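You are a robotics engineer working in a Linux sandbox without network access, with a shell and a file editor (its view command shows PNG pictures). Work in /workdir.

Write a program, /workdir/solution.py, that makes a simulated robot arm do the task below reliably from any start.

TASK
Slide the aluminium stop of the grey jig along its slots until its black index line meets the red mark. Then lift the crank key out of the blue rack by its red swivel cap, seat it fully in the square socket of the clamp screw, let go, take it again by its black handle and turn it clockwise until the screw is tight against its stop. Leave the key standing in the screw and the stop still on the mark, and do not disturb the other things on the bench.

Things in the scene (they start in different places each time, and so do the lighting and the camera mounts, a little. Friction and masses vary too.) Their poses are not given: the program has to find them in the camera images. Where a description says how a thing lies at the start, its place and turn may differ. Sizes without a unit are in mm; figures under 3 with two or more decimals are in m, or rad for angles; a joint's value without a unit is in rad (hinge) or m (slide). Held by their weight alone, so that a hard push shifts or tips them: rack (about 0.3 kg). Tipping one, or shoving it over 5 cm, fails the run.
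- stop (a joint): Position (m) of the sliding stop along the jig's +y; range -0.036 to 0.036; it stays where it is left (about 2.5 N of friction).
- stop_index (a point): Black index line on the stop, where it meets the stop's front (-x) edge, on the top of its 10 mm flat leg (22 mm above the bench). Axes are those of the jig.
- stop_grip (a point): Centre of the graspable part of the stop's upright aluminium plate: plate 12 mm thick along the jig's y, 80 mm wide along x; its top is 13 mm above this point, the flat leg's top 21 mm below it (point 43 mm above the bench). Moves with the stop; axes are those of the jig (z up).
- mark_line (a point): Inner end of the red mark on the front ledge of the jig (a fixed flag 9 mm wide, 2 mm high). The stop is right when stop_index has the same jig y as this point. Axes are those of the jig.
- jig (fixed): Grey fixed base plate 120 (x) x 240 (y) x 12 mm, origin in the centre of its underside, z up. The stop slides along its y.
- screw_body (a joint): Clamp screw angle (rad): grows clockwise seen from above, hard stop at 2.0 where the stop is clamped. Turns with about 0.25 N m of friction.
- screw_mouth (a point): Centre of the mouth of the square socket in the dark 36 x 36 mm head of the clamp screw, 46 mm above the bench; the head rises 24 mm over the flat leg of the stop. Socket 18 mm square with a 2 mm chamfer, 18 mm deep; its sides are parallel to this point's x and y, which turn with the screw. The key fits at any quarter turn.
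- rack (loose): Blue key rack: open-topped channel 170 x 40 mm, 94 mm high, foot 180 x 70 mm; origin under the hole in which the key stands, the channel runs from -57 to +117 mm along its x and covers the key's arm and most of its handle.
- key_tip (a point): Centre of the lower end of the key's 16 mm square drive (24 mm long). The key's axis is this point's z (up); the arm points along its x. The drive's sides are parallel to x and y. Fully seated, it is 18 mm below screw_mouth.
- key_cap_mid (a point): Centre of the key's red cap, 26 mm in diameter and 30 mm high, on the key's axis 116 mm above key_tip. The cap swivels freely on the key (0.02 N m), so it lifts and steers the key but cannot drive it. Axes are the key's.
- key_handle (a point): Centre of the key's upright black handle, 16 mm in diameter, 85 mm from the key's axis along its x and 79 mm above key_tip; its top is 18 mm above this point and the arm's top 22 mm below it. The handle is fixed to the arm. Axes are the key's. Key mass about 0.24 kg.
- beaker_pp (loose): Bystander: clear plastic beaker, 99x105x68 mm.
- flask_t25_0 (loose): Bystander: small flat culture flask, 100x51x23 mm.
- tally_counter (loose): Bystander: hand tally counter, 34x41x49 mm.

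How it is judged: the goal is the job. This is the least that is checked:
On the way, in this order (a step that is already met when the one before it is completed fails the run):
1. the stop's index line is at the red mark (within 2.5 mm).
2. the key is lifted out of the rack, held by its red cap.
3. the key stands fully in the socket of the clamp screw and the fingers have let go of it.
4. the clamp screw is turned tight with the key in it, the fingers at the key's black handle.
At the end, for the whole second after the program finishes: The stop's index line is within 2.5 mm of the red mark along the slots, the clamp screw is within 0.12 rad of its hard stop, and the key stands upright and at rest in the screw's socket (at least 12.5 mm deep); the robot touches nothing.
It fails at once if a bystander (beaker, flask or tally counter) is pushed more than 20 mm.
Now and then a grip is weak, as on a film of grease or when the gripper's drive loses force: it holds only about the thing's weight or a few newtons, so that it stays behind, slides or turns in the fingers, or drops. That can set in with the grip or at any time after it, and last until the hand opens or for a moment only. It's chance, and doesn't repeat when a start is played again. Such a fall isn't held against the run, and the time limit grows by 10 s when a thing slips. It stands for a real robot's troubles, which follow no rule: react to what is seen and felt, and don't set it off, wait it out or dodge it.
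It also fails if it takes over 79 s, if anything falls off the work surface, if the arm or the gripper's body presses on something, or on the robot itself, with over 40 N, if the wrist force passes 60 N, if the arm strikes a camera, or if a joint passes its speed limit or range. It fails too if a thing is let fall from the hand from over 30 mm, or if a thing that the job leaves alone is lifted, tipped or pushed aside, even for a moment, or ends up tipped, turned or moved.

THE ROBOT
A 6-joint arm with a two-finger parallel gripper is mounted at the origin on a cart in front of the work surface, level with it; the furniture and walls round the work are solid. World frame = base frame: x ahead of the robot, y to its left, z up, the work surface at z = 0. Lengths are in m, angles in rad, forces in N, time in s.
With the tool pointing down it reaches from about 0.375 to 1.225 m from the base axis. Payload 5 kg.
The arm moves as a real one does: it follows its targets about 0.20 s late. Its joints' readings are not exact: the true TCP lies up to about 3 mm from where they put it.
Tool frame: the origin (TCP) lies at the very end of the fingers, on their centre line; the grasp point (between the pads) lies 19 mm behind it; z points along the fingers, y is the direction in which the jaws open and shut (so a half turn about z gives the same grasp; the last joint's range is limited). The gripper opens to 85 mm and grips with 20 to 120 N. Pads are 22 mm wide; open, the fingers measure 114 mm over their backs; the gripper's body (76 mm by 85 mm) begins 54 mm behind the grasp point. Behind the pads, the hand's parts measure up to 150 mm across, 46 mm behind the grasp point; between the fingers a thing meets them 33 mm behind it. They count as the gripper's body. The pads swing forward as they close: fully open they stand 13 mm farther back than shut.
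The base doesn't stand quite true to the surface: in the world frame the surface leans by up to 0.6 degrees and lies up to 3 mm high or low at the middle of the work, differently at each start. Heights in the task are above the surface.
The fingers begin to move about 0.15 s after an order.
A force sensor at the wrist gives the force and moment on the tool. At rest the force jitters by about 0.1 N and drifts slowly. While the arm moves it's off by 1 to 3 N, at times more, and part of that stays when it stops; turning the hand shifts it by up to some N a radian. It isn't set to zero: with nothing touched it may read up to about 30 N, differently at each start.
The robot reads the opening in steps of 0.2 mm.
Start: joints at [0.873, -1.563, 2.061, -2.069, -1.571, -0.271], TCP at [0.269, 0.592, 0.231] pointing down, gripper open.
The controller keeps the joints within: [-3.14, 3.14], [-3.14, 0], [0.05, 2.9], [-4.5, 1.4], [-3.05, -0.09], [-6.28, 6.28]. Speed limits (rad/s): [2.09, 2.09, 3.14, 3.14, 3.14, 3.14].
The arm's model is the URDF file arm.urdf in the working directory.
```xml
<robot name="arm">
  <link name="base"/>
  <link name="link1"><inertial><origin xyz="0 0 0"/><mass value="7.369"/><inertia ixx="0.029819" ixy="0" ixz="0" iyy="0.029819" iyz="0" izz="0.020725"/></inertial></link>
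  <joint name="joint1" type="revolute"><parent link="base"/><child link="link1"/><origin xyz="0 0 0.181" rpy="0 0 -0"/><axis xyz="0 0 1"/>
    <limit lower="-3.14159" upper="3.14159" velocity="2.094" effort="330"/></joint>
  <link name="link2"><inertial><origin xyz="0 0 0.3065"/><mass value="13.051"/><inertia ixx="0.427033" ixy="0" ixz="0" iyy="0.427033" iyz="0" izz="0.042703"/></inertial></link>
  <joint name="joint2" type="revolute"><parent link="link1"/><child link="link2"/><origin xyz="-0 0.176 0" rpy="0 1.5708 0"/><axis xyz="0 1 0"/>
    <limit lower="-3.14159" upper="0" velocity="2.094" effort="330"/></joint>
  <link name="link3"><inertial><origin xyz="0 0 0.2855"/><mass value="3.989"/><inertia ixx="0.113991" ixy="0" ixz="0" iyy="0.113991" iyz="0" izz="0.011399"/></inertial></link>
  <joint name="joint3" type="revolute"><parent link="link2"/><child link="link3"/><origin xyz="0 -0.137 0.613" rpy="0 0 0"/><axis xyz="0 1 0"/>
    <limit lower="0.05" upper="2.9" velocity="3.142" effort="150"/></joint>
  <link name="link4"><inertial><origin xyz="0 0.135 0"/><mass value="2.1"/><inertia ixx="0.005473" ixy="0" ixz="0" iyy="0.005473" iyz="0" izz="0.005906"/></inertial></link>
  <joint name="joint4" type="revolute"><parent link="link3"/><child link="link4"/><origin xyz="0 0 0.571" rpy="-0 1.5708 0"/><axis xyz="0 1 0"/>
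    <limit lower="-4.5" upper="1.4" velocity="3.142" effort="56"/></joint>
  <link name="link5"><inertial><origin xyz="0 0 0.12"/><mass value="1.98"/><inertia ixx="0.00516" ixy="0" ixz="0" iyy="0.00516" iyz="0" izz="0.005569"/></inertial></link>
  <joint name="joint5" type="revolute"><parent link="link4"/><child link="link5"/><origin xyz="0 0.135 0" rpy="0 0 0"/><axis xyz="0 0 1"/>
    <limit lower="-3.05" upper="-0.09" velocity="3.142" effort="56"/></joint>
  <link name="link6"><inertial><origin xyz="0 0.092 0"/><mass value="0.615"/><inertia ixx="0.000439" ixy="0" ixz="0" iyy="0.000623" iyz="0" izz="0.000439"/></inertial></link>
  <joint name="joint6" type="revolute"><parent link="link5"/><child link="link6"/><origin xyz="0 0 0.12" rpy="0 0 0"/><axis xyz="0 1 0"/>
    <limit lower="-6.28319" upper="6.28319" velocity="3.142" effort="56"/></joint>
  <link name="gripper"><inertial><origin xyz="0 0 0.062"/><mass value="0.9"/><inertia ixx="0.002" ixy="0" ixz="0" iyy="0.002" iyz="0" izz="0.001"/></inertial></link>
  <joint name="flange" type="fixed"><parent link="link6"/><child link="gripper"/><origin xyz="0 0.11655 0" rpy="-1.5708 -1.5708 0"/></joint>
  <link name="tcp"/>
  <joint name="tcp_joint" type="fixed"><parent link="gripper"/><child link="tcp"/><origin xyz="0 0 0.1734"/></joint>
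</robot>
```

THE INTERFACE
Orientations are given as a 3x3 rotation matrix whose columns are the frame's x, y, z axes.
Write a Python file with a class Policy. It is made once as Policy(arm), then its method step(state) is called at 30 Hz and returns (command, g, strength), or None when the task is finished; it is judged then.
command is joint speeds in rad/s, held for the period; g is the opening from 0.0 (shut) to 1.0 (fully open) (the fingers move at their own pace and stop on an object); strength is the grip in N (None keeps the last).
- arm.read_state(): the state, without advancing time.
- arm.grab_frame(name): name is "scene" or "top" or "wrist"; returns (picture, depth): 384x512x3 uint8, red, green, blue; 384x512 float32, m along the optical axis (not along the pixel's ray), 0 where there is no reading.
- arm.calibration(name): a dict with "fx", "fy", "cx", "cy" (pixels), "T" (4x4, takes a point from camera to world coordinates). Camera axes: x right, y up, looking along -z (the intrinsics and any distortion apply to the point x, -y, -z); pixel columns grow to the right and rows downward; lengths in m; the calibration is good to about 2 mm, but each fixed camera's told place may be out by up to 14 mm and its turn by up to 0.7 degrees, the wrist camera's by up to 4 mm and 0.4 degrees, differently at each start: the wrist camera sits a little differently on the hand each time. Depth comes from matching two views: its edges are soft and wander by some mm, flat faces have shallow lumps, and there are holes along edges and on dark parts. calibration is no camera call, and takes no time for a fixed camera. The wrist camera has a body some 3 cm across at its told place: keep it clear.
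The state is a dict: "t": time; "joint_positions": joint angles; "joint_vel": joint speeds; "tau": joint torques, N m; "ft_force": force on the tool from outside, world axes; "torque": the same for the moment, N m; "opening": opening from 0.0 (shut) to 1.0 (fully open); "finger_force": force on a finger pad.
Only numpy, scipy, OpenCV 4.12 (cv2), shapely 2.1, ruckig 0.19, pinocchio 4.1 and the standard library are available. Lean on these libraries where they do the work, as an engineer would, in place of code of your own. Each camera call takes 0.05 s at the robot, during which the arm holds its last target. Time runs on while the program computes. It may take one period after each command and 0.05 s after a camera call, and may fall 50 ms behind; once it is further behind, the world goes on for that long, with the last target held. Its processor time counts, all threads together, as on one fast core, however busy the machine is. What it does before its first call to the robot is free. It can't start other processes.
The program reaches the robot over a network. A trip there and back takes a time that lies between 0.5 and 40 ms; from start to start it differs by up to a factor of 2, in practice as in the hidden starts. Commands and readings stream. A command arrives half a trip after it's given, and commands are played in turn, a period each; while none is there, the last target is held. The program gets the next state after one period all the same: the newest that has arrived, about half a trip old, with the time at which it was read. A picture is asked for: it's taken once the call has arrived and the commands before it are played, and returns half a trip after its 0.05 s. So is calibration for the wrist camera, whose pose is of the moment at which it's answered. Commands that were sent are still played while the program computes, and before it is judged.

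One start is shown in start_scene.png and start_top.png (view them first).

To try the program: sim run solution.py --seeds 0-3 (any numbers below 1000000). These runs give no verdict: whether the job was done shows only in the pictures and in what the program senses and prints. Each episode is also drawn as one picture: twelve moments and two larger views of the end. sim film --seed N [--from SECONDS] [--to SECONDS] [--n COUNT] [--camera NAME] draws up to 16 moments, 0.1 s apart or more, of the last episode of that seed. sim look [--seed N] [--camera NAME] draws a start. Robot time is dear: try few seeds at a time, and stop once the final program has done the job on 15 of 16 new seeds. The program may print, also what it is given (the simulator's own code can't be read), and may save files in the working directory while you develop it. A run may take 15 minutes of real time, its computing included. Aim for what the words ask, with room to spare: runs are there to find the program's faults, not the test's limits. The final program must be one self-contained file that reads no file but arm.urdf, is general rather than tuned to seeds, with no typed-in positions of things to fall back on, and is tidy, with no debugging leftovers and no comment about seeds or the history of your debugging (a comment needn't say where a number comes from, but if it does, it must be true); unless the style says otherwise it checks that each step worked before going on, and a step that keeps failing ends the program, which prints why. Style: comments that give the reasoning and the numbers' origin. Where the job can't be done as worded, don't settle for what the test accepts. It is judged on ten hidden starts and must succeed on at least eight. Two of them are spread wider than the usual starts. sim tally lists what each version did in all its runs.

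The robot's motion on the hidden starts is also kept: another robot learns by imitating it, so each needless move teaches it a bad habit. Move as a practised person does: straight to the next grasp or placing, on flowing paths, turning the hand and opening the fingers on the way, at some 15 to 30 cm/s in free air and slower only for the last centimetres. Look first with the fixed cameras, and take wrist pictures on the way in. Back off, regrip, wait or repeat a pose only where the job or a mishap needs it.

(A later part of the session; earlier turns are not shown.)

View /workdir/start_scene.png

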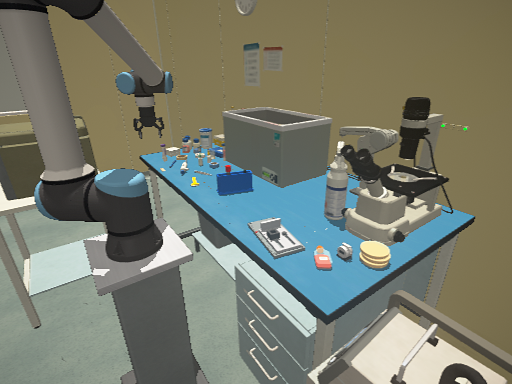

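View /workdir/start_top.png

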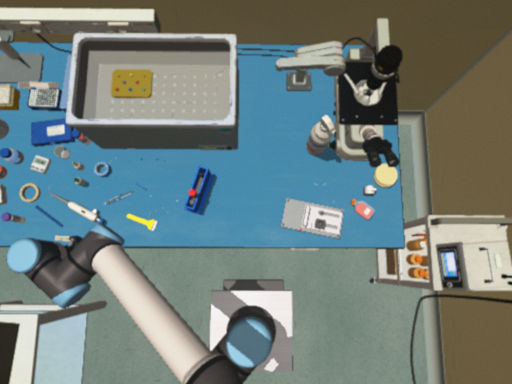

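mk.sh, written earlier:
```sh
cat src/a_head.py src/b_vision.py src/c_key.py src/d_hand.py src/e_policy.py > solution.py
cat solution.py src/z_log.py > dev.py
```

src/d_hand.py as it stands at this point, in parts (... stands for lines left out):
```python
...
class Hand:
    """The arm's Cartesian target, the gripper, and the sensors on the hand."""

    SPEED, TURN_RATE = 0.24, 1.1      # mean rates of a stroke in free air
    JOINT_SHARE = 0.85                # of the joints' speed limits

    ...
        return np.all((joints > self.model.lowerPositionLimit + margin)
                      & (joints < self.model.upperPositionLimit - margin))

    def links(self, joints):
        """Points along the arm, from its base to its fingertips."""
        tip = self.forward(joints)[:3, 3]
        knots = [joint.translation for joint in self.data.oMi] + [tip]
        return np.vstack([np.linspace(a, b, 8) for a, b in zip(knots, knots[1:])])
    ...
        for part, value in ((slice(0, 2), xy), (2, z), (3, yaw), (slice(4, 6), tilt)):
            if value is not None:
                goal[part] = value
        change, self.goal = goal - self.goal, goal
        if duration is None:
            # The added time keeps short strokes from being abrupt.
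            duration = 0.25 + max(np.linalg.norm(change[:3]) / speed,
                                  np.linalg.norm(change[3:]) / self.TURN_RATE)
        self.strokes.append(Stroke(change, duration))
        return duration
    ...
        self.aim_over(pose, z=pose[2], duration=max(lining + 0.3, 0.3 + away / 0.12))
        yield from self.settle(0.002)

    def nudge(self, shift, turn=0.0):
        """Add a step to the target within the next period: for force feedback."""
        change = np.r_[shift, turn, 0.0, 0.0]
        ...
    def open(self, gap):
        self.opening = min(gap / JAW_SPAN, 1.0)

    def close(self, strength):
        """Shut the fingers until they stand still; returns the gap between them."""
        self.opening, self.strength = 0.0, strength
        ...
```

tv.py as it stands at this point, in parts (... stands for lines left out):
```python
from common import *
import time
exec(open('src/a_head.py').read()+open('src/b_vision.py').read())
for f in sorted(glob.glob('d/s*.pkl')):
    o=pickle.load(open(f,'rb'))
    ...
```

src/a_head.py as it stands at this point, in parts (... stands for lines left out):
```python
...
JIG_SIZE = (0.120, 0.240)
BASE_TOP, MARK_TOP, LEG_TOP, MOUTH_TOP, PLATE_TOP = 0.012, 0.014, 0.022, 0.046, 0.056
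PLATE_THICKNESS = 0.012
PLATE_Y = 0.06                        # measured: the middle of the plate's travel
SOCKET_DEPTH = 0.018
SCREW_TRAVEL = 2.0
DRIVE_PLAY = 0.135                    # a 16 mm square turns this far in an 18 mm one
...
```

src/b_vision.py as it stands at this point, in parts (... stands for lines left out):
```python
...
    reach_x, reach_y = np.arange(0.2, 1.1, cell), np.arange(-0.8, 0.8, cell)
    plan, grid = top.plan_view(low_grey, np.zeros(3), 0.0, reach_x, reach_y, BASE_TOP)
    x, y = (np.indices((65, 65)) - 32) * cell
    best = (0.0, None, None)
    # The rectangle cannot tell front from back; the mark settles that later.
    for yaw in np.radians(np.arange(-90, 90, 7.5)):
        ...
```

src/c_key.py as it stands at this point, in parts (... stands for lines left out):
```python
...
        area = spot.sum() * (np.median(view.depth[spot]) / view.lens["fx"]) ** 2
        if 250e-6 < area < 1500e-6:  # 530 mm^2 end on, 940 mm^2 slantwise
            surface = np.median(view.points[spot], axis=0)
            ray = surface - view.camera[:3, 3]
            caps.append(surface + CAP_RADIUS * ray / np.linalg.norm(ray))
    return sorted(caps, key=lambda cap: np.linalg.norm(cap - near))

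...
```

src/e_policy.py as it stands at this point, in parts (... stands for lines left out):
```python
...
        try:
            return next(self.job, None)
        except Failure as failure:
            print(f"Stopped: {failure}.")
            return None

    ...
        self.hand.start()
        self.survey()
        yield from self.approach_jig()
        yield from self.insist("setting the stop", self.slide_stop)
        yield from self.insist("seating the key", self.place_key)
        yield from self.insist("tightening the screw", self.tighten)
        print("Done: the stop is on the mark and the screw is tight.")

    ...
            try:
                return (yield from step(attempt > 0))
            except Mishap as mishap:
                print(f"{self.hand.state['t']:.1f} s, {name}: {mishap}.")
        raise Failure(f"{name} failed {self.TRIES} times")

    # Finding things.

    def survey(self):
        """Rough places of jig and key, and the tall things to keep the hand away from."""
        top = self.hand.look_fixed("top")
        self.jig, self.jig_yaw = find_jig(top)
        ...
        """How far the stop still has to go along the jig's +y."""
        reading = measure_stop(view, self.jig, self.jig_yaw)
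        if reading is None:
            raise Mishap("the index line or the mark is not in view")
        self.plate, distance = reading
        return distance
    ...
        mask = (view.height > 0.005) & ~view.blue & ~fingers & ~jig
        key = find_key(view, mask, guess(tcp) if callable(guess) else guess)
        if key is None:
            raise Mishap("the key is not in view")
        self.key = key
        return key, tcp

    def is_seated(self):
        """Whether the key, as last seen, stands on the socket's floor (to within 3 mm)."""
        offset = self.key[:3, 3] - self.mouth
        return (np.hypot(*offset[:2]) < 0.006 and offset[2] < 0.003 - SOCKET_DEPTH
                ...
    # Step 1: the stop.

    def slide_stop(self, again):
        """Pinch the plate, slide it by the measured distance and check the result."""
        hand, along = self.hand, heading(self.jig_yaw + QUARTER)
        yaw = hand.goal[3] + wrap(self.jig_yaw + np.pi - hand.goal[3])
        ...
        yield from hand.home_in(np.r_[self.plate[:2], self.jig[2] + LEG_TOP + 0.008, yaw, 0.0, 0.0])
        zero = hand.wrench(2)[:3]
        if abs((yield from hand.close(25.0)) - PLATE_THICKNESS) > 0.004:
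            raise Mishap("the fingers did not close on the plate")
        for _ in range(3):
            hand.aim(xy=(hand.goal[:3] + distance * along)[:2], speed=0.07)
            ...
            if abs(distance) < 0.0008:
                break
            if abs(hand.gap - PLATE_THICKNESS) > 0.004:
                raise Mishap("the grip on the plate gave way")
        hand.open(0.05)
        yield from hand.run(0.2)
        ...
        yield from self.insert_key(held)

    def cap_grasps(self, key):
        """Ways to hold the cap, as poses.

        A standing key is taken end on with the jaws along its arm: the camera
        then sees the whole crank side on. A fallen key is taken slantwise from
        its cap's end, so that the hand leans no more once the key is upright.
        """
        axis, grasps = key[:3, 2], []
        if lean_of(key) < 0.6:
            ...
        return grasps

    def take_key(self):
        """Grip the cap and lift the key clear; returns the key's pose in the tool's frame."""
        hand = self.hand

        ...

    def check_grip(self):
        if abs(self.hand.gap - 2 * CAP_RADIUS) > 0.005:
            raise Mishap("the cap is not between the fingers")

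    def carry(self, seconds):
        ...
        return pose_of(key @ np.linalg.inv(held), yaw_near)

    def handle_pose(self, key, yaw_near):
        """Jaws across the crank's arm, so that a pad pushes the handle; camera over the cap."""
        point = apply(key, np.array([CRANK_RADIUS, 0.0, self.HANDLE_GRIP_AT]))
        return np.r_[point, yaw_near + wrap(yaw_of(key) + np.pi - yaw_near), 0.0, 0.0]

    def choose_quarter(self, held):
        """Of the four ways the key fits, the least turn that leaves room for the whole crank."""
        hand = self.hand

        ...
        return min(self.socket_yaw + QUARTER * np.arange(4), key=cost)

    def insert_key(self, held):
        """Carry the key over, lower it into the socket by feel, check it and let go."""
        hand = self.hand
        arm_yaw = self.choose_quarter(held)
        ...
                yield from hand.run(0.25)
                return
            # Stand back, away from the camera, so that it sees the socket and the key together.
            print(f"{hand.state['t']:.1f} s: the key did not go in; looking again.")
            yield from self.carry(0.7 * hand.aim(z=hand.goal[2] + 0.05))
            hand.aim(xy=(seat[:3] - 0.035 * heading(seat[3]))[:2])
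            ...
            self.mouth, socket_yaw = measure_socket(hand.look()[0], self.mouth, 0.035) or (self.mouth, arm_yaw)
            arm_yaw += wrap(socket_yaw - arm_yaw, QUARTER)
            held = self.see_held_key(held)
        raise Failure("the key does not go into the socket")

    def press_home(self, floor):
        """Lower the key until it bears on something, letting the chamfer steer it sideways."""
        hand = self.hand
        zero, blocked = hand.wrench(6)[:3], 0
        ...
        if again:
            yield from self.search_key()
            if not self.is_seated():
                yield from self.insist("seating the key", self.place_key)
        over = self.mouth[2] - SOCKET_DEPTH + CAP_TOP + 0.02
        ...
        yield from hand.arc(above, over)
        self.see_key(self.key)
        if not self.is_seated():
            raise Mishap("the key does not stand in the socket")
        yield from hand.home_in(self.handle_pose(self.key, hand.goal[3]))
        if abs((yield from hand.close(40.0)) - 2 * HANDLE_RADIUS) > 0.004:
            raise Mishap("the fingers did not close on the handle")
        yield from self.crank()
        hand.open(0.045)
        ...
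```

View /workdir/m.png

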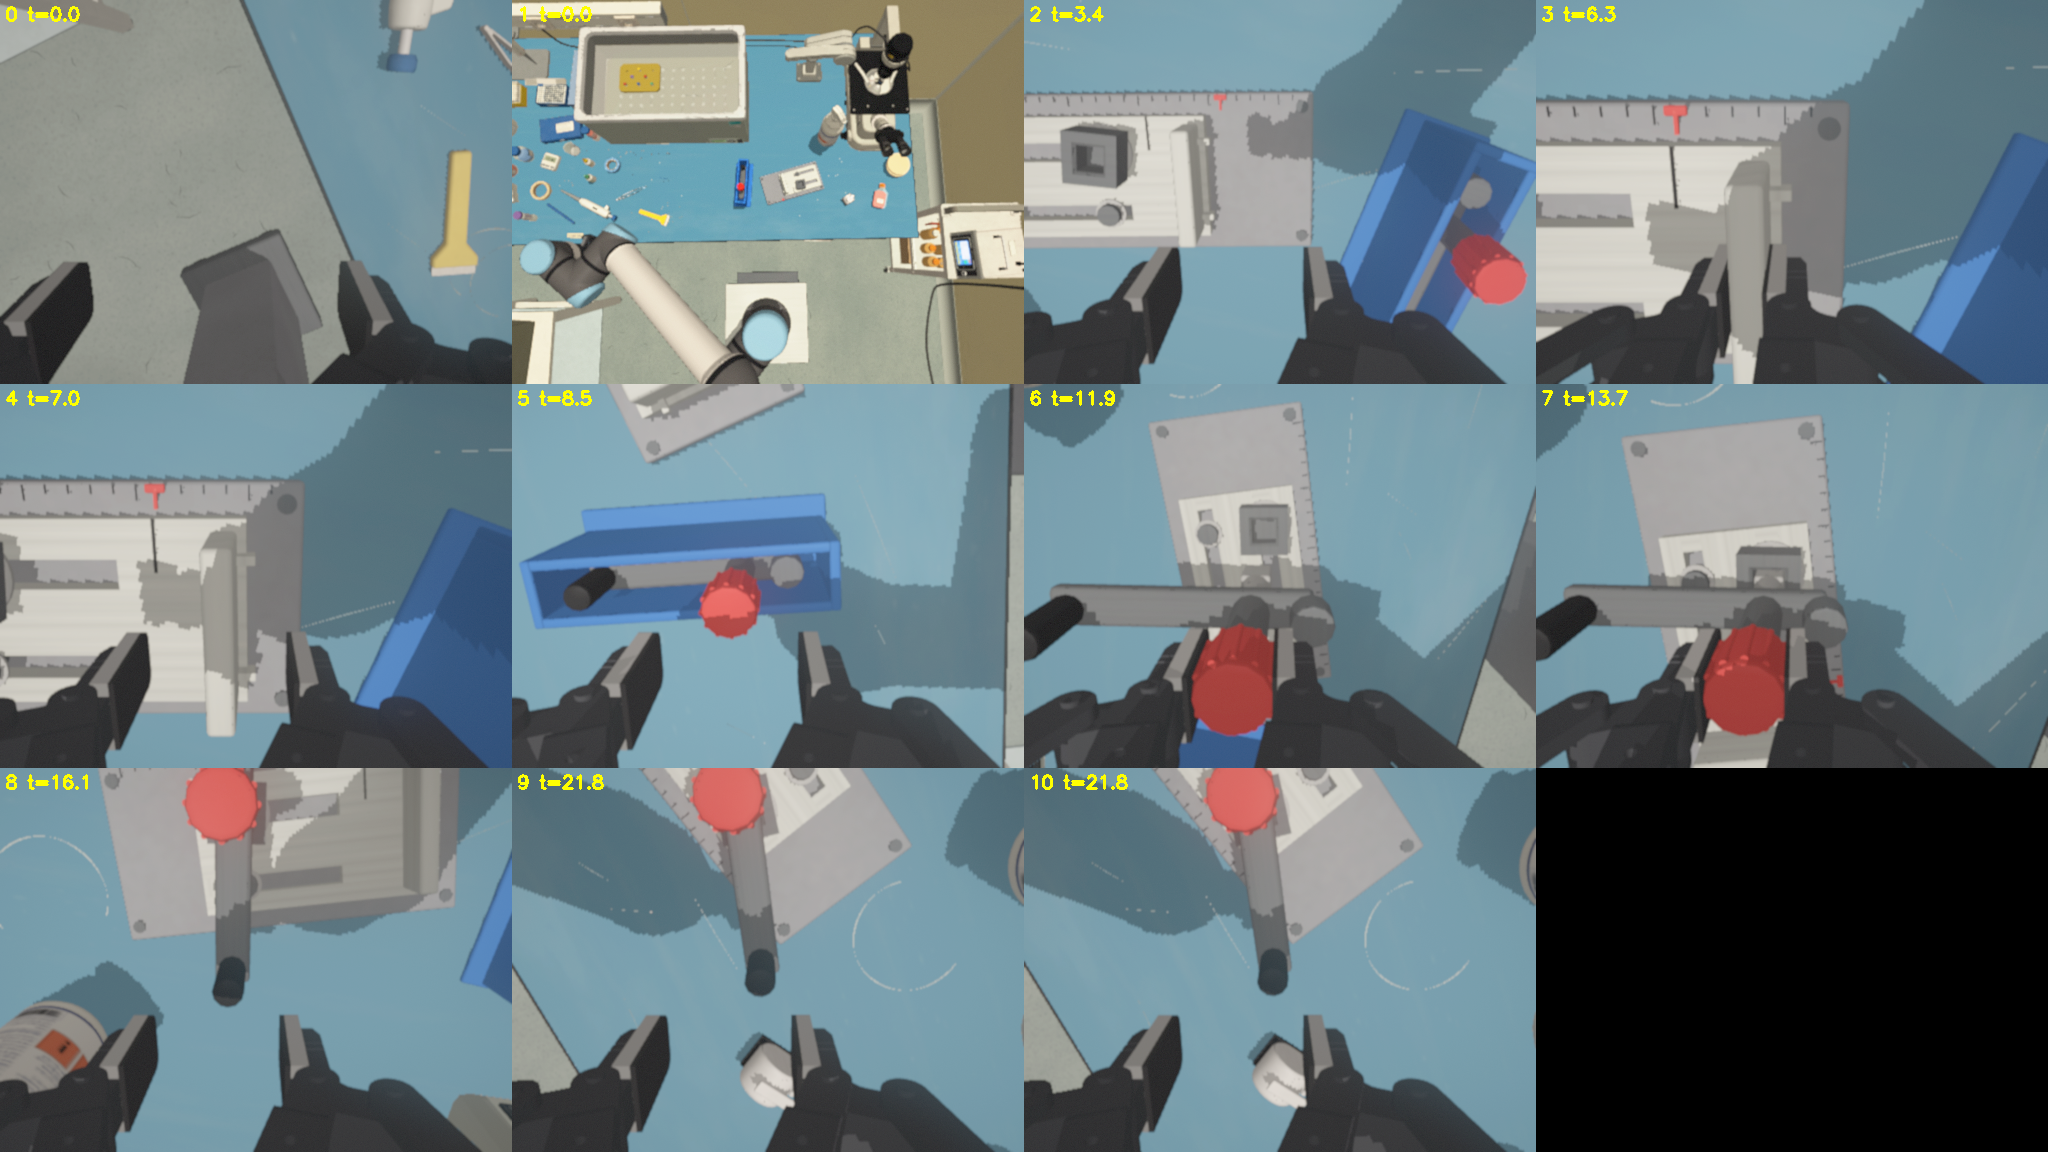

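```bash
cd /workdir; python3 - <<'E'
s=open('src/d_hand.py').read()
s=s.replace("SPEED, TURN_RATE = 0.24, 1.1 ","SPEED, TURN_RATE = 0.24, 1.35")
s=s.replace('''        change, self.goal = goal - self.goal, goal
        if duration is None:
''','''        change = goal - self.goal
        swing = np.arctan2(goal[1], goal[0]) - np.arctan2(self.goal[1], self.goal[0])
        self.goal = goal
        if duration is None:
            # The last joint has to undo the base's swing as well as turn the hand.
            turn = max(np.linalg.norm(change[3:]), abs(change[3] - swing))
''')
s=s.replace('''max(np.linalg.norm(change[:3]) / speed,
                                  np.linalg.norm(change[3:]) / self.TURN_RATE)''','''max(np.linalg.norm(change[:3]) / speed, turn / self.TURN_RATE)''')
a=s.index("    def arc("); b=s.index("    def nudge(")
s=s[:a]+'''    def cross(self, pose, over, share):
        """Rise to the height over and cross to above pose.

        Returns after the given share of the crossing's time, with the time
        that is left, so that the descent can begin while the hand still moves.
        """
        if over > self.goal[2]:
            self.aim(z=over)
        while self.pose[2] < over - 0.045:
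            yield from self.tick()
        across = self.aim_over(pose)
        yield from self.run(share * across)
        return (1 - share) * across

    def home_in(self, pose):
        """The last of an approach: line up sideways first, and finish along the fingers."""
        fingers = tool_rotation(pose)[:, 2]
        away = (pose[:3] - self.goal[:3]) @ fingers
        above = backed(pose, away)
        self.aim_over(above, z=above[2], speed=0.15)
        lining = max(s.duration - s.age for s in self.strokes)
        self.aim_over(pose, z=pose[2], duration=max(lining + 0.35, 0.3 + away / 0.12))
        zero = self.wrench(6)[:3]
        # Ending 5 mm short loses nothing: the arm arrives before the fingers start to close.
        for _ in range(round(4 / DT)):
            if not self.strokes and np.linalg.norm(self.tcp[:3, 3] - pose[:3]) < 0.005:
                return
            if np.linalg.norm(self.wrench()[:3] - zero) > 12.0:
                self.retract()
                self.nudge(-0.004 * fingers)
                yield from self.run(0.2)
                if np.linalg.norm(self.goal[:3] - pose[:3]) < 0.016:
                    return  # the pads are 38 mm long and still reach
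                break
            yield from self.tick()
        raise Mishap("the hand met something on its way in")

'''+s[b:]
open('src/d_hand.py','w').write(s)
s=open('src/a_head.py').read()
s=s.replace("PLATE_Y = 0.06                        # measured: the middle of the plate's travel\n","")
open('src/a_head.py','w').write(s)
s=open('src/b_vision.py').read()
s=s.replace("(0.0, None, None)","(0.0, None, None)")
open('src/b_vision.py','w').write(s)
s=open('src/c_key.py').read()
s=s.replace('''            ray = surface - view.camera[:3, 3]
            caps.append(surface + CAP_RADIUS * ray / np.linalg.norm(ray))''','''            caps.append(surface + CAP_RADIUS * unit(surface - view.camera[:3, 3]))''')
open('src/c_key.py','w').write(s)
E
cat > src/e_policy.py <<'E'
# ----------------------------------------------------------------- the job

class Policy:
    TRIES = 4
    CAP_GRIP_AT = CAP_MID - PAD_MID     # TCP above the tip, with the pads centred on the cap
    HANDLE_GRIP_AT = ARM_TOP + 0.007    # fingertips just clear of the key's arm

    def __init__(self, arm):
        self.hand = Hand(arm)
        self.job = self.work()
        self.obstacles = None           # points of tall things on the bench
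        self.jig = self.jig_yaw = None  # centre of the jig's underside
        self.plate = None               # centre of the top of the stop's plate
        self.stop_error = None          # how far the stop has still to go along the jig's +y
        self.stop_suspect = False       # a falling key may have knocked it
        self.mouth = None               # centre of the socket's mouth
        self.socket_yaw = None
        self.tight_yaw = None           # socket_yaw once the screw is at its hard stop
        self.key = None                 # 4x4 pose, as last seen or carried

    def step(self, state):
        self.hand.states.append(state)
        try:
            return next(self.job, None)
        except Failure as failure:
            print(f"Stopped: {failure}.")
            return None

    def work(self):
        self.hand.start()
        self.survey()
        yield from self.approach_jig()
        yield from self.insist("setting the stop", self.slide_stop)
        yield from self.insist("seating the key", self.place_key)
        if self.stop_suspect:
            yield from self.insist("checking the stop", self.slide_stop, fresh=False)
        yield from self.insist("tightening the screw", self.tighten)
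        print(f"Done: index {1000 * abs(self.stop_error):.1f} mm from the mark, key "
              f"{1000 * (self.mouth[2] - self.key[2, 3]):.1f} mm deep and leaning "
              f"{np.degrees(lean_of(self.key)):.1f} degrees, screw about "
              f"{abs(self.socket_yaw - self.tight_yaw):.2f} rad from its stop.")

    def insist(self, name, step, fresh=True):
        """Run a step until it works; after a mishap the step first looks at how things stand."""
        for attempt in range(self.TRIES):
            try:
                return (yield from step(again=attempt > 0 or not fresh))
            except Mishap as mishap:
                print(f"{self.hand.state['t']:.1f} s, {name}: {mishap}.")
                self.hand.halt()
        raise Failure(f"{name} failed {self.TRIES} times")

    # Finding things.

    def survey(self):
        """Rough places of jig and key, and the tall things to keep the hand away from."""
        top = self.hand.look_fixed("top")
        self.jig, self.jig_yaw = find_jig(top)
        self.jig[2] = 0.0  # the bench's told height is better than this camera's
        self.key = find_racked_key(top)
        # The erosion drops the smeared rims of the depth picture.
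        tall = np.uint8((top.height > 0.06) & (top.height < 0.8))
        tall = (cv2.erode(tall, np.ones((2, 2), np.uint8)) > 0) & ~top.within(self.key[:3, 3], 0.026)
        points = np.c_[top.points[..., :2][tall], top.height[tall]]
        # One point per 2 cm cube, near the work only, and none on the robot itself.
        points = points[np.unique(np.rint(points / 0.02) @ [1e6, 1e3, 1], return_index=True)[1]]
        points = points[np.linalg.norm(points[:, :2] - self.jig[:2], axis=1) < 0.7]
        self.obstacles = points[KDTree(self.hand.links()).query(points)[0] > 0.16]

    @property
    def travel_height(self):
        """At this height the fingers clear the key's cap by 2 cm, in the rack or in the screw."""
        return self.jig[2] + MOUTH_TOP - SOCKET_DEPTH + CAP_TOP + 0.02

    def stop_pose(self, point, height):
        """Jaws along the slots, camera at the jig's front where it sees index and mark."""
        yaw = self.hand.goal[3] + wrap(self.jig_yaw + np.pi - self.hand.goal[3])
        return np.r_[point[:2], self.jig[2] + height, yaw, 0.0, 0.0]

    def approach_jig(self):
        """Come in over the stop, and measure stop and screw on the way."""
        hand, rough = self.hand, self.jig
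        hand.open(0.045)
        # The plate travels on the jig's +y half.
        above = self.stop_pose(rough + 0.04 * heading(self.jig_yaw + QUARTER), 0.0)
        above[3] = self.jig_yaw + np.pi
        left = yield from hand.cross(above, self.travel_height, 0.72)
        hand.aim(z=0.125, duration=left + 0.55)
        yield from hand.run(0.35 * left)
        # A first picture corrects the aim; the measurement waits until the sideways motion is over.
        if self.read_jig(hand.look()[0]):
            hand.aim_over(self.stop_pose(self.plate, 0.0), duration=0.65 * left + 0.1)
        yield from hand.run(0.65 * left + 0.1)
        for _ in range(self.TRIES):
            view, _ = hand.look()
            socket = self.read_jig(view) and measure_socket(view, self.jig, JIG_SIZE[1] / 2)
            if socket:
                break
            hand.aim(xy=self.jig[:2], z=hand.goal[2] + 0.04)  # a wider view
            yield from hand.settle()
        else:
            raise Failure("the wrist camera cannot make out the jig, its stop and its screw")
        self.mouth, yaw = socket
        # Measured: the head is square to the jig at screw angle 0, and starts less than a
        # quarter turn from there. This only says where to slow down; the stop is found by feel.
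        self.socket_yaw = self.jig_yaw - 0.6 + wrap(yaw - self.jig_yaw + 0.6, QUARTER)
        self.tight_yaw = self.jig_yaw - SCREW_TRAVEL
        # The top camera's error at the jig holds nearly as well for the things round it.
        self.key[:3, 3] += self.jig - rough
        self.obstacles += self.jig - rough

    def read_jig(self, view):
        jig = measure_jig(view, self.jig)
        if jig:
            self.jig, self.jig_yaw = jig
        return jig and self.read_stop(view)

    def read_stop(self, view):
        reading = measure_stop(view, self.jig, self.jig_yaw)
        if reading:
            self.plate, self.stop_error = reading
        return reading is not None

    def see_stop(self):
        """Measure the stop in a wrist picture; returns the tool's pose at that moment."""
        view, tcp = self.hand.look()
        if not self.read_stop(view):
            raise Mishap("the index line or the mark is not in view")
        return tcp

    def see_key(self, held=None):
        """Find the key in a wrist picture; returns its pose in the tool's frame.

        The search starts from held, its pose in the hand, or else from where it was last.
        """
        view, tcp = self.hand.look()
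        x, y, z = cv2.split(cv2.transform(view.points, np.linalg.inv(tcp)[:3]))
        beside = np.abs(y) - self.hand.gap / 2
        fingers = (z < 0.003) & (np.abs(x) < 0.02) & (beside > -0.001) & (beside < 0.03)
        x, y, _ = cv2.split(cv2.transform(view.points, np.linalg.inv(frame(rot_z(self.jig_yaw), self.jig))[:3]))
        jig = (np.abs(x) < JIG_SIZE[0] / 2) & (np.abs(y) < JIG_SIZE[1] / 2) & (view.height < LEG_TOP + 0.003)
        head = view.within(self.mouth, 0.027) & (view.height < MOUTH_TOP + 0.003)
        mask = (view.height > 0.005) & ~(view.blue | fingers | jig | head)
        key = find_key(view, mask, self.key if held is None else tcp @ held)
        if key is None:
            raise Mishap("the key is not in view")
        self.key = key
        return np.linalg.inv(tcp) @ key

    def is_seated(self):
        """Whether the key, as last seen, stands on the socket's floor (to within 3 mm)."""
        offset = self.key[:3, 3] - self.mouth
        return (np.hypot(*offset[:2]) < 0.007 and offset[2] < 0.003 - SOCKET_DEPTH
                and lean_of(self.key) < 0.15)

    # Step 1: the stop.

    def slide_stop(self, again):
        """Pinch the plate, slide it by the measured distance and check the result."""
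        hand, along = self.hand, heading(self.jig_yaw + QUARTER)
        if again:
            yield from hand.release(0.045)
            yield from hand.cross(self.stop_pose(self.plate, 0.0), self.travel_height, 1.0)
            self.see_stop()
            if abs(self.stop_error) < 0.0015:
                return
        # The fingertips stay 8 mm above the flat leg.
        yield from hand.home_in(self.stop_pose(self.plate, LEG_TOP + 0.008))
        zero = hand.wrench(2)[:3]
        if abs((yield from hand.close(25.0)) - PLATE_THICKNESS) > 0.004:
            raise Mishap("the fingers did not close on the plate")
        distance = self.stop_error
        for _ in range(3):
            hand.aim(xy=(hand.goal[:3] + distance * along)[:2], speed=0.08)
            while hand.strokes or abs((hand.goal[:3] - hand.tcp[:3, 3]) @ along) > 0.001:
                load = hand.wrench(2)[:3] - zero
                if abs(load @ along) > 10.0:  # four times its friction
                    hand.retract()
                    raise Mishap("the stop does not slide")
                # The slots guide the stop: yield across them, and up and down.
                hand.give_way(load - (load @ along) * along, 3.0)
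                yield from hand.tick()
            tcp = self.see_stop()
            distance = self.stop_error - (hand.goal[:3] - tcp[:3, 3]) @ along
            if abs(distance) < 0.001:
                break
            if abs(hand.gap - PLATE_THICKNESS) > 0.004:
                raise Mishap("the grip on the plate gave way")
        yield from hand.release(0.05)
        yield from hand.run(0.45 * hand.aim(z=self.travel_height))
        self.see_stop()
        if abs(self.stop_error) > 0.0015:
            raise Mishap(f"the index is {1000 * abs(self.stop_error):.1f} mm off the mark")

    # Step 2: the key into the socket.

    def place_key(self, again):
        if again:
            yield from self.search_key()
            if self.is_seated():
                return
        held = yield from self.take_key()
        yield from self.insert_key(held)

    def search_key(self):
        """After a mishap: let go, rise, and find where the key has got to."""
        hand, lost = self.hand, cap_of(self.key)
        yield from hand.release(0.06)
        hand.aim(z=max(hand.goal[2], self.travel_height + 0.05))
        yield from hand.settle(0.02)  # by now a falling key has come to rest
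        for place in self.places_to_look(lost):
            # The fingers hide part of the picture; its clear half is on the camera's side.
            above = np.r_[(place - 0.02 * heading(hand.goal[3]))[:2], hand.goal[2:4], 0.0, 0.0]
            if np.linalg.norm(above[:2] - hand.goal[:2]) > 0.04 or np.linalg.norm(hand.goal[4:]) > 0.2:
                hand.aim_over(above)
                yield from hand.settle(0.01)
            try:
                self.see_key()
            except Mishap:
                continue
            self.stop_suspect |= not self.is_seated() and np.linalg.norm((lost - self.plate)[:2]) < 0.15
            return
        raise Mishap("no camera finds the key")

    def places_to_look(self, lost):
        """Below where the key was lost, then wherever a fixed camera sees something like its cap."""
        yield lost
        for camera in ("scene", "top"):
            for cap in find_caps(self.hand.look_fixed(camera), lost)[:2]:
                if np.linalg.norm((cap - lost)[:2]) < 0.3 and -0.03 < cap[2] < 0.2:
                    yield cap

    def cap_grasps(self):
        """Ways to hold the cap, as poses.

        A standing key is taken end on with the jaws along its arm: the camera
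        then sees the whole crank side on. A fallen key is taken slantwise from
        its cap's end, which halves the hand's lean once the key is upright.
        """
        axis = self.key[:3, 2]
        if lean_of(self.key) < 0.6:
            point = apply(self.key, self.CAP_GRIP_AT * UP)
            ways = [(side * self.key[:3, 0], -axis) for side in (1, -1)]
        else:
            # The slanted pads' lower corners then stay 3 mm above what the cap lies on.
            point = cap_of(self.key) - 0.004 * axis - 0.002 * UP
            outward = unit(axis * [1, 1, 0])
            ways = [(side * np.cross(UP, outward), -np.cos(lean) * UP - np.sin(lean) * outward)
                    for lean in (0.8, 0.55, 0.3) for side in (1, -1)]
        return [pose_of(frame(np.c_[np.cross(jaws, fingers), jaws, fingers], point), self.hand.goal[3])
                for jaws, fingers in ways]

    def take_key(self):
        """Grip the cap and lift the key clear; returns the key's pose in the tool's frame."""
        hand = self.hand

        def cost(pose):
            slant = np.arccos(np.clip(-tool_rotation(pose)[:, 2] @ self.key[:3, 2], -1, 1))
            return hand.crowding(pose, self.obstacles) + 0.5 * abs(pose[3] - hand.goal[3]) + 3 * slant

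        grasp = min(self.cap_grasps(), key=cost)
        hand.open(0.05)
        above = backed(grasp, 0.07)
        yield from hand.cross(above, self.travel_height, 0.85)
        if lean_of(self.key) > 0.6:
            hand.aim(z=above[2])
            yield from hand.settle(0.02)
        self.see_key()
        grasp = min(self.cap_grasps(), key=lambda pose: np.linalg.norm(pose[3:] - hand.goal[3:]))
        yield from hand.home_in(grasp)
        held = np.linalg.inv(frame(tool_rotation(hand.goal), hand.goal[:3])) @ self.key
        yield from hand.close(80.0)
        self.check_grip(held)
        # Straight up until the tip is 25 mm above the rack's rim.
        clear = self.jig[2] + RACK_TOP + 0.025 + self.CAP_GRIP_AT
        yield from self.carry(held, 0.8 * hand.aim(z=max(clear, hand.goal[2] + 0.05), speed=0.17))
        return held

    def check_grip(self, held):
        """The cap must fill the jaws; while it does, the key goes with the hand."""
        if abs(self.hand.gap - 2 * CAP_RADIUS) > 0.005:
            raise Mishap("the cap is not between the fingers")
        self.key = self.hand.tcp @ held

    def carry(self, held, seconds):
        for _ in range(round(seconds / DT)):
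            self.check_grip(held)
            yield from self.hand.tick()

    def seated_key(self, arm_yaw):
        return frame(rot_z(arm_yaw), self.mouth - SOCKET_DEPTH * UP)

    def seat_pose(self, held, arm_yaw):
        """The hand's pose with the key on the socket's floor and its arm at arm_yaw."""
        return pose_of(self.seated_key(arm_yaw) @ np.linalg.inv(held), self.hand.goal[3])

    def handle_pose(self, key, yaw_near):
        """Jaws across the crank's arm, so that a pad pushes the handle; camera over the cap."""
        point = apply(key, np.array([CRANK_RADIUS, 0.0, self.HANDLE_GRIP_AT]))
        return np.r_[point, yaw_near + wrap(yaw_of(key) + np.pi - yaw_near), 0.0, 0.0]

    def choose_quarter(self, held):
        """Of the four ways the key fits, the least turn that leaves room for the whole crank."""
        hand = self.hand
        near = self.obstacles[np.linalg.norm(self.obstacles[:, :2] - self.mouth[:2], axis=1) < 0.45]
        turns = np.linspace(0, self.socket_yaw - self.tight_yaw + 2 * DRIVE_PLAY, 5)

        def cost(arm_yaw):
            seat = self.seat_pose(held, arm_yaw)
            start = self.handle_pose(self.seated_key(arm_yaw), seat[3])
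            poses = [seat] + [swung(start, self.mouth, -turn) for turn in turns]
            over_plate = self.stop_suspect and np.sin(arm_yaw - self.jig_yaw) > 0.5
            return (max(hand.crowding(pose, near) for pose in poses) + abs(seat[3] - hand.goal[3])
                    + 10 * over_plate)

        return min(self.socket_yaw + QUARTER * np.arange(4), key=cost)

    def insert_key(self, held):
        """Carry the key over, lower it into the socket by feel, check it and let go."""
        hand = self.hand
        arm_yaw = self.choose_quarter(held)
        seat = self.seat_pose(held, arm_yaw)
        across = hand.aim_over(seat)
        yield from self.carry(held, 0.7 * across)
        hand.aim(z=seat[2] + SOCKET_DEPTH + 0.03, duration=0.3 * across + 0.45)
        yield from self.carry(held, 0.3 * across - 0.1)
        for _ in range(self.TRIES):
            held = self.see_key(held)  # it may have slid, tipped or swivelled in the fingers
            seat = self.seat_pose(held, arm_yaw)
            lining = hand.aim_over(seat, speed=0.1)
            sinking = hand.aim(z=seat[2] + SOCKET_DEPTH + 0.003, duration=max(lining + 0.2, 0.7))
            yield from self.carry(held, sinking - 0.1)
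            yield from self.press_home(held, seat[2])
            held = self.see_key(held)
            if self.is_seated():
                yield from hand.release(0.045)
                return
            print(f"{hand.state['t']:.1f} s: the key did not go in; looking again.")
            # Stand back, away from the camera, so that the key does not hide the socket.
            yield from self.carry(held, 0.7 * hand.aim(z=hand.goal[2] + 0.05))
            yield from self.carry(held, 0.3 + hand.aim(xy=(seat[:3] - 0.035 * heading(seat[3]))[:2]))
            socket = measure_socket(hand.look()[0], self.mouth, 0.035)
            if socket:
                turn = wrap(socket[1] - arm_yaw, QUARTER)
                self.mouth, self.socket_yaw, arm_yaw = socket[0], self.socket_yaw + turn, arm_yaw + turn
        raise Failure("the key does not go into the socket")

    def press_home(self, held, floor):
        """Lower the key until it bears on something, letting the chamfer steer it sideways."""
        hand = self.hand
        zero, bearing = hand.wrench(6)[:3], 0
        while bearing < 4 and hand.goal[2] > floor - 0.005:
            self.check_grip(held)
            load = hand.wrench()[:3] - zero
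            hand.give_way(load * [1, 1, 0], 2.0)
            if load[2] > 4.0:  # well above the key's 2.4 N weight
                # The target runs ahead of the arm: take that lead back at once.
                hand.nudge(UP * max(0.0, hand.tcp[2, 3] - 0.0005 - hand.pose[2]))
                bearing += 1
            else:
                # Slowly at the floor and at the rim, where contact may come.
                speed = np.interp(hand.goal[2] - floor, [0.001, 0.005, 0.011, 0.015],
                                  [0.012, 0.035, 0.035, 0.02])
                hand.nudge(-speed * DT * UP)
            yield from hand.tick()

    # Step 3: the screw.

    def tighten(self, again):
        """Take the handle, crank until the screw is tight, let go and check the result."""
        hand = self.hand
        if again:
            yield from hand.release(0.045)
            if not self.is_seated():
                yield from self.insist("seating the key", self.place_key, fresh=False)
        hand.open(0.045)
        yield from hand.cross(self.handle_pose(self.key, hand.goal[3]), self.travel_height, 0.75)
        self.see_seated_key()
        yield from hand.home_in(self.handle_pose(self.key, hand.goal[3]))
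        if abs((yield from hand.close(40.0)) - 2 * HANDLE_RADIUS) > 0.004:
            raise Mishap("the fingers did not close on the handle")
        before = yaw_of(self.key)
        # The drive turns freely through its play before it takes the screw along.
        free = DRIVE_PLAY + wrap(before - self.socket_yaw, QUARTER)
        felt_stop = yield from self.crank(free + self.socket_yaw - self.tight_yaw)
        self.key = self.seated_key(yaw_of(hand.tcp) + np.pi)
        yield from hand.release(0.045)
        hand.aim(z=self.travel_height)
        yield from hand.settle(0.01)
        self.see_seated_key()
        self.socket_yaw -= max(0.0, (before - yaw_of(self.key) + 1) % (2 * np.pi) - 1 - free)
        if not felt_stop:
            raise Mishap("the handle slipped before the screw was tight")
        # A stop felt early is believed only when a second grip feels it too.
        if self.socket_yaw - self.tight_yaw > 0.09 and not again:
            raise Mishap("the screw stopped short of the expected angle")

    def see_seated_key(self):
        self.see_key()
        if not self.is_seated():
            raise Mishap("the key does not stand in the socket")

    def crank(self, expected):
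        """Swing the hand clockwise about the screw; returns whether the hard stop was felt."""
        hand = self.hand
        zero, moments = hand.wrench(2), deque(maxlen=30)
        turned = rate = 0.0
        while turned < expected + 0.6 and abs(hand.gap - 2 * HANDLE_RADIUS) < 0.006:
            load = hand.wrench(2) - zero
            spoke = (hand.tcp[:3, 3] - self.mouth) * [1, 1, 0]
            moments.append(np.cross(spoke, load[:3])[2] + load[5])
            # The sensor's zero wanders as the hand turns, so the rise counts from the last
            # second's level: 0.65 N m is well over the screw's 0.25 N m of friction.
            if len(moments) > 6 and moments[-1] - np.median(list(moments)[:-5]) > 0.65:
                hand.retract()
                return True
            hand.give_way((load[:3] @ unit(spoke)) * unit(spoke) + load[2] * UP, 5.0)
            # Speed up to 11 cm/s at the handle, and brake to 2.5 cm/s just before the stop.
            rate = min(rate + 3 * DT, 1.3, np.sqrt(0.3 ** 2 + 4 * max(0.0, expected - 0.05 - turned)))
            step = swung(hand.pose, self.mouth, -rate * DT) - hand.pose
            hand.nudge(step[:3], step[3])
            turned += rate * DT
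            yield from hand.tick()
        hand.retract()
        return False
E
python3 - <<'E'
s=open('/workdir/src/d_hand.py').read()
s=s.replace('''    def links(self, joints):''','''    def links(self):''').replace("tip = self.forward(joints)[:3, 3]","tip = self.tcp[:3, 3]")
s=s.replace('''    def close(self''','''    def release(self, gap):
        """Open the fingers, and wait until they have left what they held."""
        self.open(gap)
        yield from self.run(0.2)

    def close(self''')
open('/workdir/src/d_hand.py','w').write(s)
E
cat >> src/z_log.py <<'E'
_sk=_P.see_key
def _see(s,held=None):
    r=_sk(s,held); print('  key t=%.1f'%s.hand.state['t'],'held' if held is not None else '',np.round(r[:3,3]*1e3,1),'rel mouth',np.round((s.key[:3,3]-s.mouth)*1e3,1),'lean %.1f'%np.degrees(lean_of(s.key)),'dyaw %.3f'%wrap(yaw_of(s.key)-s.socket_yaw,QUARTER),'screw %.2f'%(s.jig_yaw-s.socket_yaw)); return r
_P.see_key=_see
_rs=_P.read_stop
def _r(s,v):
    r=_rs(s,v); print('  stop t=%.1f'%s.hand.state['t'],r,r and ('%.1f'%(s.stop_error*1e3),'plate y %.0f'%((s.plate-s.jig)@heading(s.jig_yaw+QUARTER)*1e3),np.round(s.jig*1e3,1),'%.3f'%s.jig_yaw)); return r
_P.read_stop=_r
E
sh mk.sh; sim run dev.py --seeds 2-5
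```

```text
seed 2: ran (24.0 s, 0.08 s of it while the program computed)
  peaks (forces smoothed over 0.04 s; joint_speed as a share of its limit): {'wrist_N': 19.18, 'joint_speed': 0.69}
  printed:
      stop t=1.9 True ('40.4', 'plate y 37', array([541. , 246.9,   1.8]), '-0.239')
      stop t=2.4 True ('40.2', 'plate y 37', array([537.7, 248.5,   1.6]), '-0.251')
      stop t=5.0 True ('0.5', 'plate y 76', array([537.7, 248.5,   1.6]), '-0.251')
      stop t=5.7 True ('-0.1', 'plate y 77', array([537.7, 248.5,   1.6]), '-0.251')
      key t=7.9  [ 41.5 -18.3 175.5] rel mouth [  44.7 -413.5  -42.1] lean 0.3 dyaw 0.157 screw 0.27
      key t=12.0 held [ 0.1  0.  98. ] rel mouth [  1.5 -12.2  63.6] lean 0.2 dyaw 0.008 screw 0.27
      key t=13.2 held [ 1.1  1.4 97.8] rel mouth [-0.6 -0.   0.3] lean 0.6 dyaw 0.007 screw 0.27
    13.2 s: the key did not go in; looking again.
      key t=14.2 held [ 0.2  0.1 97.9] rel mouth [17.4 31.1 49.3] lean 0.1 dyaw 0.002 screw 0.26
      key t=16.2 held [ 1.2  1.1 97.8] rel mouth [ -0.6  -0.2 -17.7] lean 0.7 dyaw -0.001 screw 0.26
      key t=17.7  [ 54.5  26.4 150.7] rel mouth [  1.4   0.8 -17.8] lean 0.4 dyaw -0.004 screw 0.26
      key t=22.6  [ 83.9  -1.  141.1] rel mouth [  0.2  -1.8 -17.1] lean 0.5 dyaw -0.252 screw 0.26
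    Done: index 0.1 mm from the mark, key 17.1 mm deep and leaning 0.5 degrees, screw about 0.05 rad from its stop.
    d/r26317195.pkl
seed 3: ran (24.11 s, 0.23 s of it while the program computed)
  peaks (forces smoothed over 0.04 s; joint_speed as a share of its limit): {'wrist_N': 16.2, 'joint_speed': 0.63}
  printed:
      stop t=3.3 True ('35.0', 'plate y 37', array([ 5.501e+02, -2.509e+02, -2.000e-01]), '0.048')
      stop t=4.2 True ('35.1', 'plate y 37', array([ 550.4, -251. ,   -1.3]), '0.047')
      stop t=6.8 True ('1.6', 'plate y 71', array([ 550.4, -251. ,   -1.3]), '0.047')
      stop t=7.4 True ('1.0', 'plate y 71', array([ 550.4, -251. ,   -1.3]), '0.047')
    8.8 s, seating the key: the key is not in view.
      key t=9.6  [-14.2  -1.1 205.7] rel mouth [  7.8 387.7 -38. ] lean 0.9 dyaw 0.090 screw 0.41
      key t=10.0  [ -9.1  -0.4 221.4] rel mouth [  8.  387.6 -38.9] lean 0.9 dyaw 0.096 screw 0.41
      key t=14.3 held [-1.  -0.1 98.3] rel mouth [ 1.5 15.6 64.7] lean 0.5 dyaw 0.066 screw 0.41
      key t=16.4 held [-0.2 -0.1 98.2] rel mouth [ -0.3  -0.2 -18.7] lean 0.2 dyaw 0.002 screw 0.41
      key t=17.9  [ 53.7  26.3 151.8] rel mouth [  0.2  -1.2 -18.6] lean 0.1 dyaw -0.004 screw 0.41
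      key t=22.7  [ 84.7  -1.6 142. ] rel mouth [ -0.3   0.1 -18.1] lean 0.6 dyaw -0.101 screw 0.41
    Done: index 1.0 mm from the mark, key 18.1 mm deep and leaning 0.6 degrees, screw about 0.05 rad from its stop.
    d/r26314820.pkl
seed 4: ran (22.19 s, 0.15 s of it while the program computed)
  peaks (forces smoothed over 0.04 s; joint_speed as a share of its limit): {'wrist_N': 24.39, 'joint_speed': 0.68}
  printed:
      stop t=2.3 True ('47.7', 'plate y 42', array([616.3,  96.4,   4.8]), '-0.254')
      stop t=2.9 True ('47.6', 'plate y 41', array([615. ,  96.4,   3.9]), '-0.251')
      stop t=5.7 True ('1.6', 'plate y 88', array([615. ,  96.4,   3.9]), '-0.251')
      stop t=6.3 True ('1.1', 'plate y 89', array([615. ,  96.4,   3.9]), '-0.251')
      key t=8.3  [ 48.9  -9.8 172.3] rel mouth [ -70.9 -326.8  -39.4] lean 0.4 dyaw 0.097 screw 0.10
      key t=12.3 held [ 0.2  0.  98.1] rel mouth [ -2.8 -12.8  64.3] lean 0.2 dyaw 0.064 screw 0.10
      key t=14.2 held [ 1.7 -0.5 98.1] rel mouth [ -0.7  -0.1 -18.7] lean 0.7 dyaw 0.001 screw 0.10
      key t=15.7  [ 53.5  25.5 151.1] rel mouth [ -0.8  -0.8 -18.3] lean 1.1 dyaw -0.007 screw 0.10
      key t=20.8  [ 84.2   0.2 142. ] rel mouth [ -1.2   0.1 -18.2] lean 1.0 dyaw -0.427 screw 0.10
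    Done: index 1.1 mm from the mark, key 18.2 mm deep and leaning 1.0 degrees, screw about 0.03 rad from its stop.
    d/r26315745.pkl
seed 5: ran (25.12 s, 0.17 s of it while the program computed)
  peaks (forces smoothed over 0.04 s; joint_speed as a share of its limit): {'wrist_N': 17.5, 'joint_speed': 0.58}
  printed:
      stop t=3.3 True ('46.1', 'plate y 35', array([ 565.4, -248.3,   -0.6]), '-0.135')
      stop t=4.1 True ('46.1', 'plate y 34', array([ 566.3, -249. ,   -1.5]), '-0.135')
      stop t=6.9 True ('1.6', 'plate y 79', array([ 566.3, -249. ,   -1.5]), '-0.135')
      stop t=7.5 True ('1.0', 'plate y 80', array([ 566.3, -249. ,   -1.5]), '-0.135')
    9.4 s, seating the key: the key is not in view.
      key t=10.3  [-13.9   8.9 202.2] rel mouth [-40.5 533.7 -35.5] lean 0.3 dyaw 0.176 screw 0.41
      key t=10.6  [ -9.4   7.1 217.6] rel mouth [-41.5 533.8 -35.4] lean 0.2 dyaw 0.185 screw 0.41
      key t=15.5 held [-0.8  0.  98.4] rel mouth [-0.  11.1 59.2] lean 0.4 dyaw 0.035 screw 0.41
      key t=17.4 held [ 0.4  0.1 98.3] rel mouth [ -0.3   0.  -18.6] lean 0.5 dyaw -0.005 screw 0.41
      key t=18.9  [ 51.8  28.1 151.4] rel mouth [  1.6  -3.  -18.2] lean 0.2 dyaw -0.030 screw 0.41
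      key t=23.8  [ 86.1  -2.2 141.6] rel mouth [ -0.3  -1.5 -17.7] lean 0.5 dyaw -0.099 screw 0.41
    Done: index 1.0 mm from the mark, key 17.7 mm deep and leaning 0.5 degrees, screw about 0.05 rad from its stop.
    d/r26316994.pkl
seed 2 drawn, picture: /workdir/pics/film_18_2.png
seed 3 drawn, picture: /workdir/pics/film_18_3.png
seed 4 drawn, picture: /workdir/pics/film_18_4.png
seed 5 drawn, picture: /workdir/pics/film_18_5.png
4 run
```

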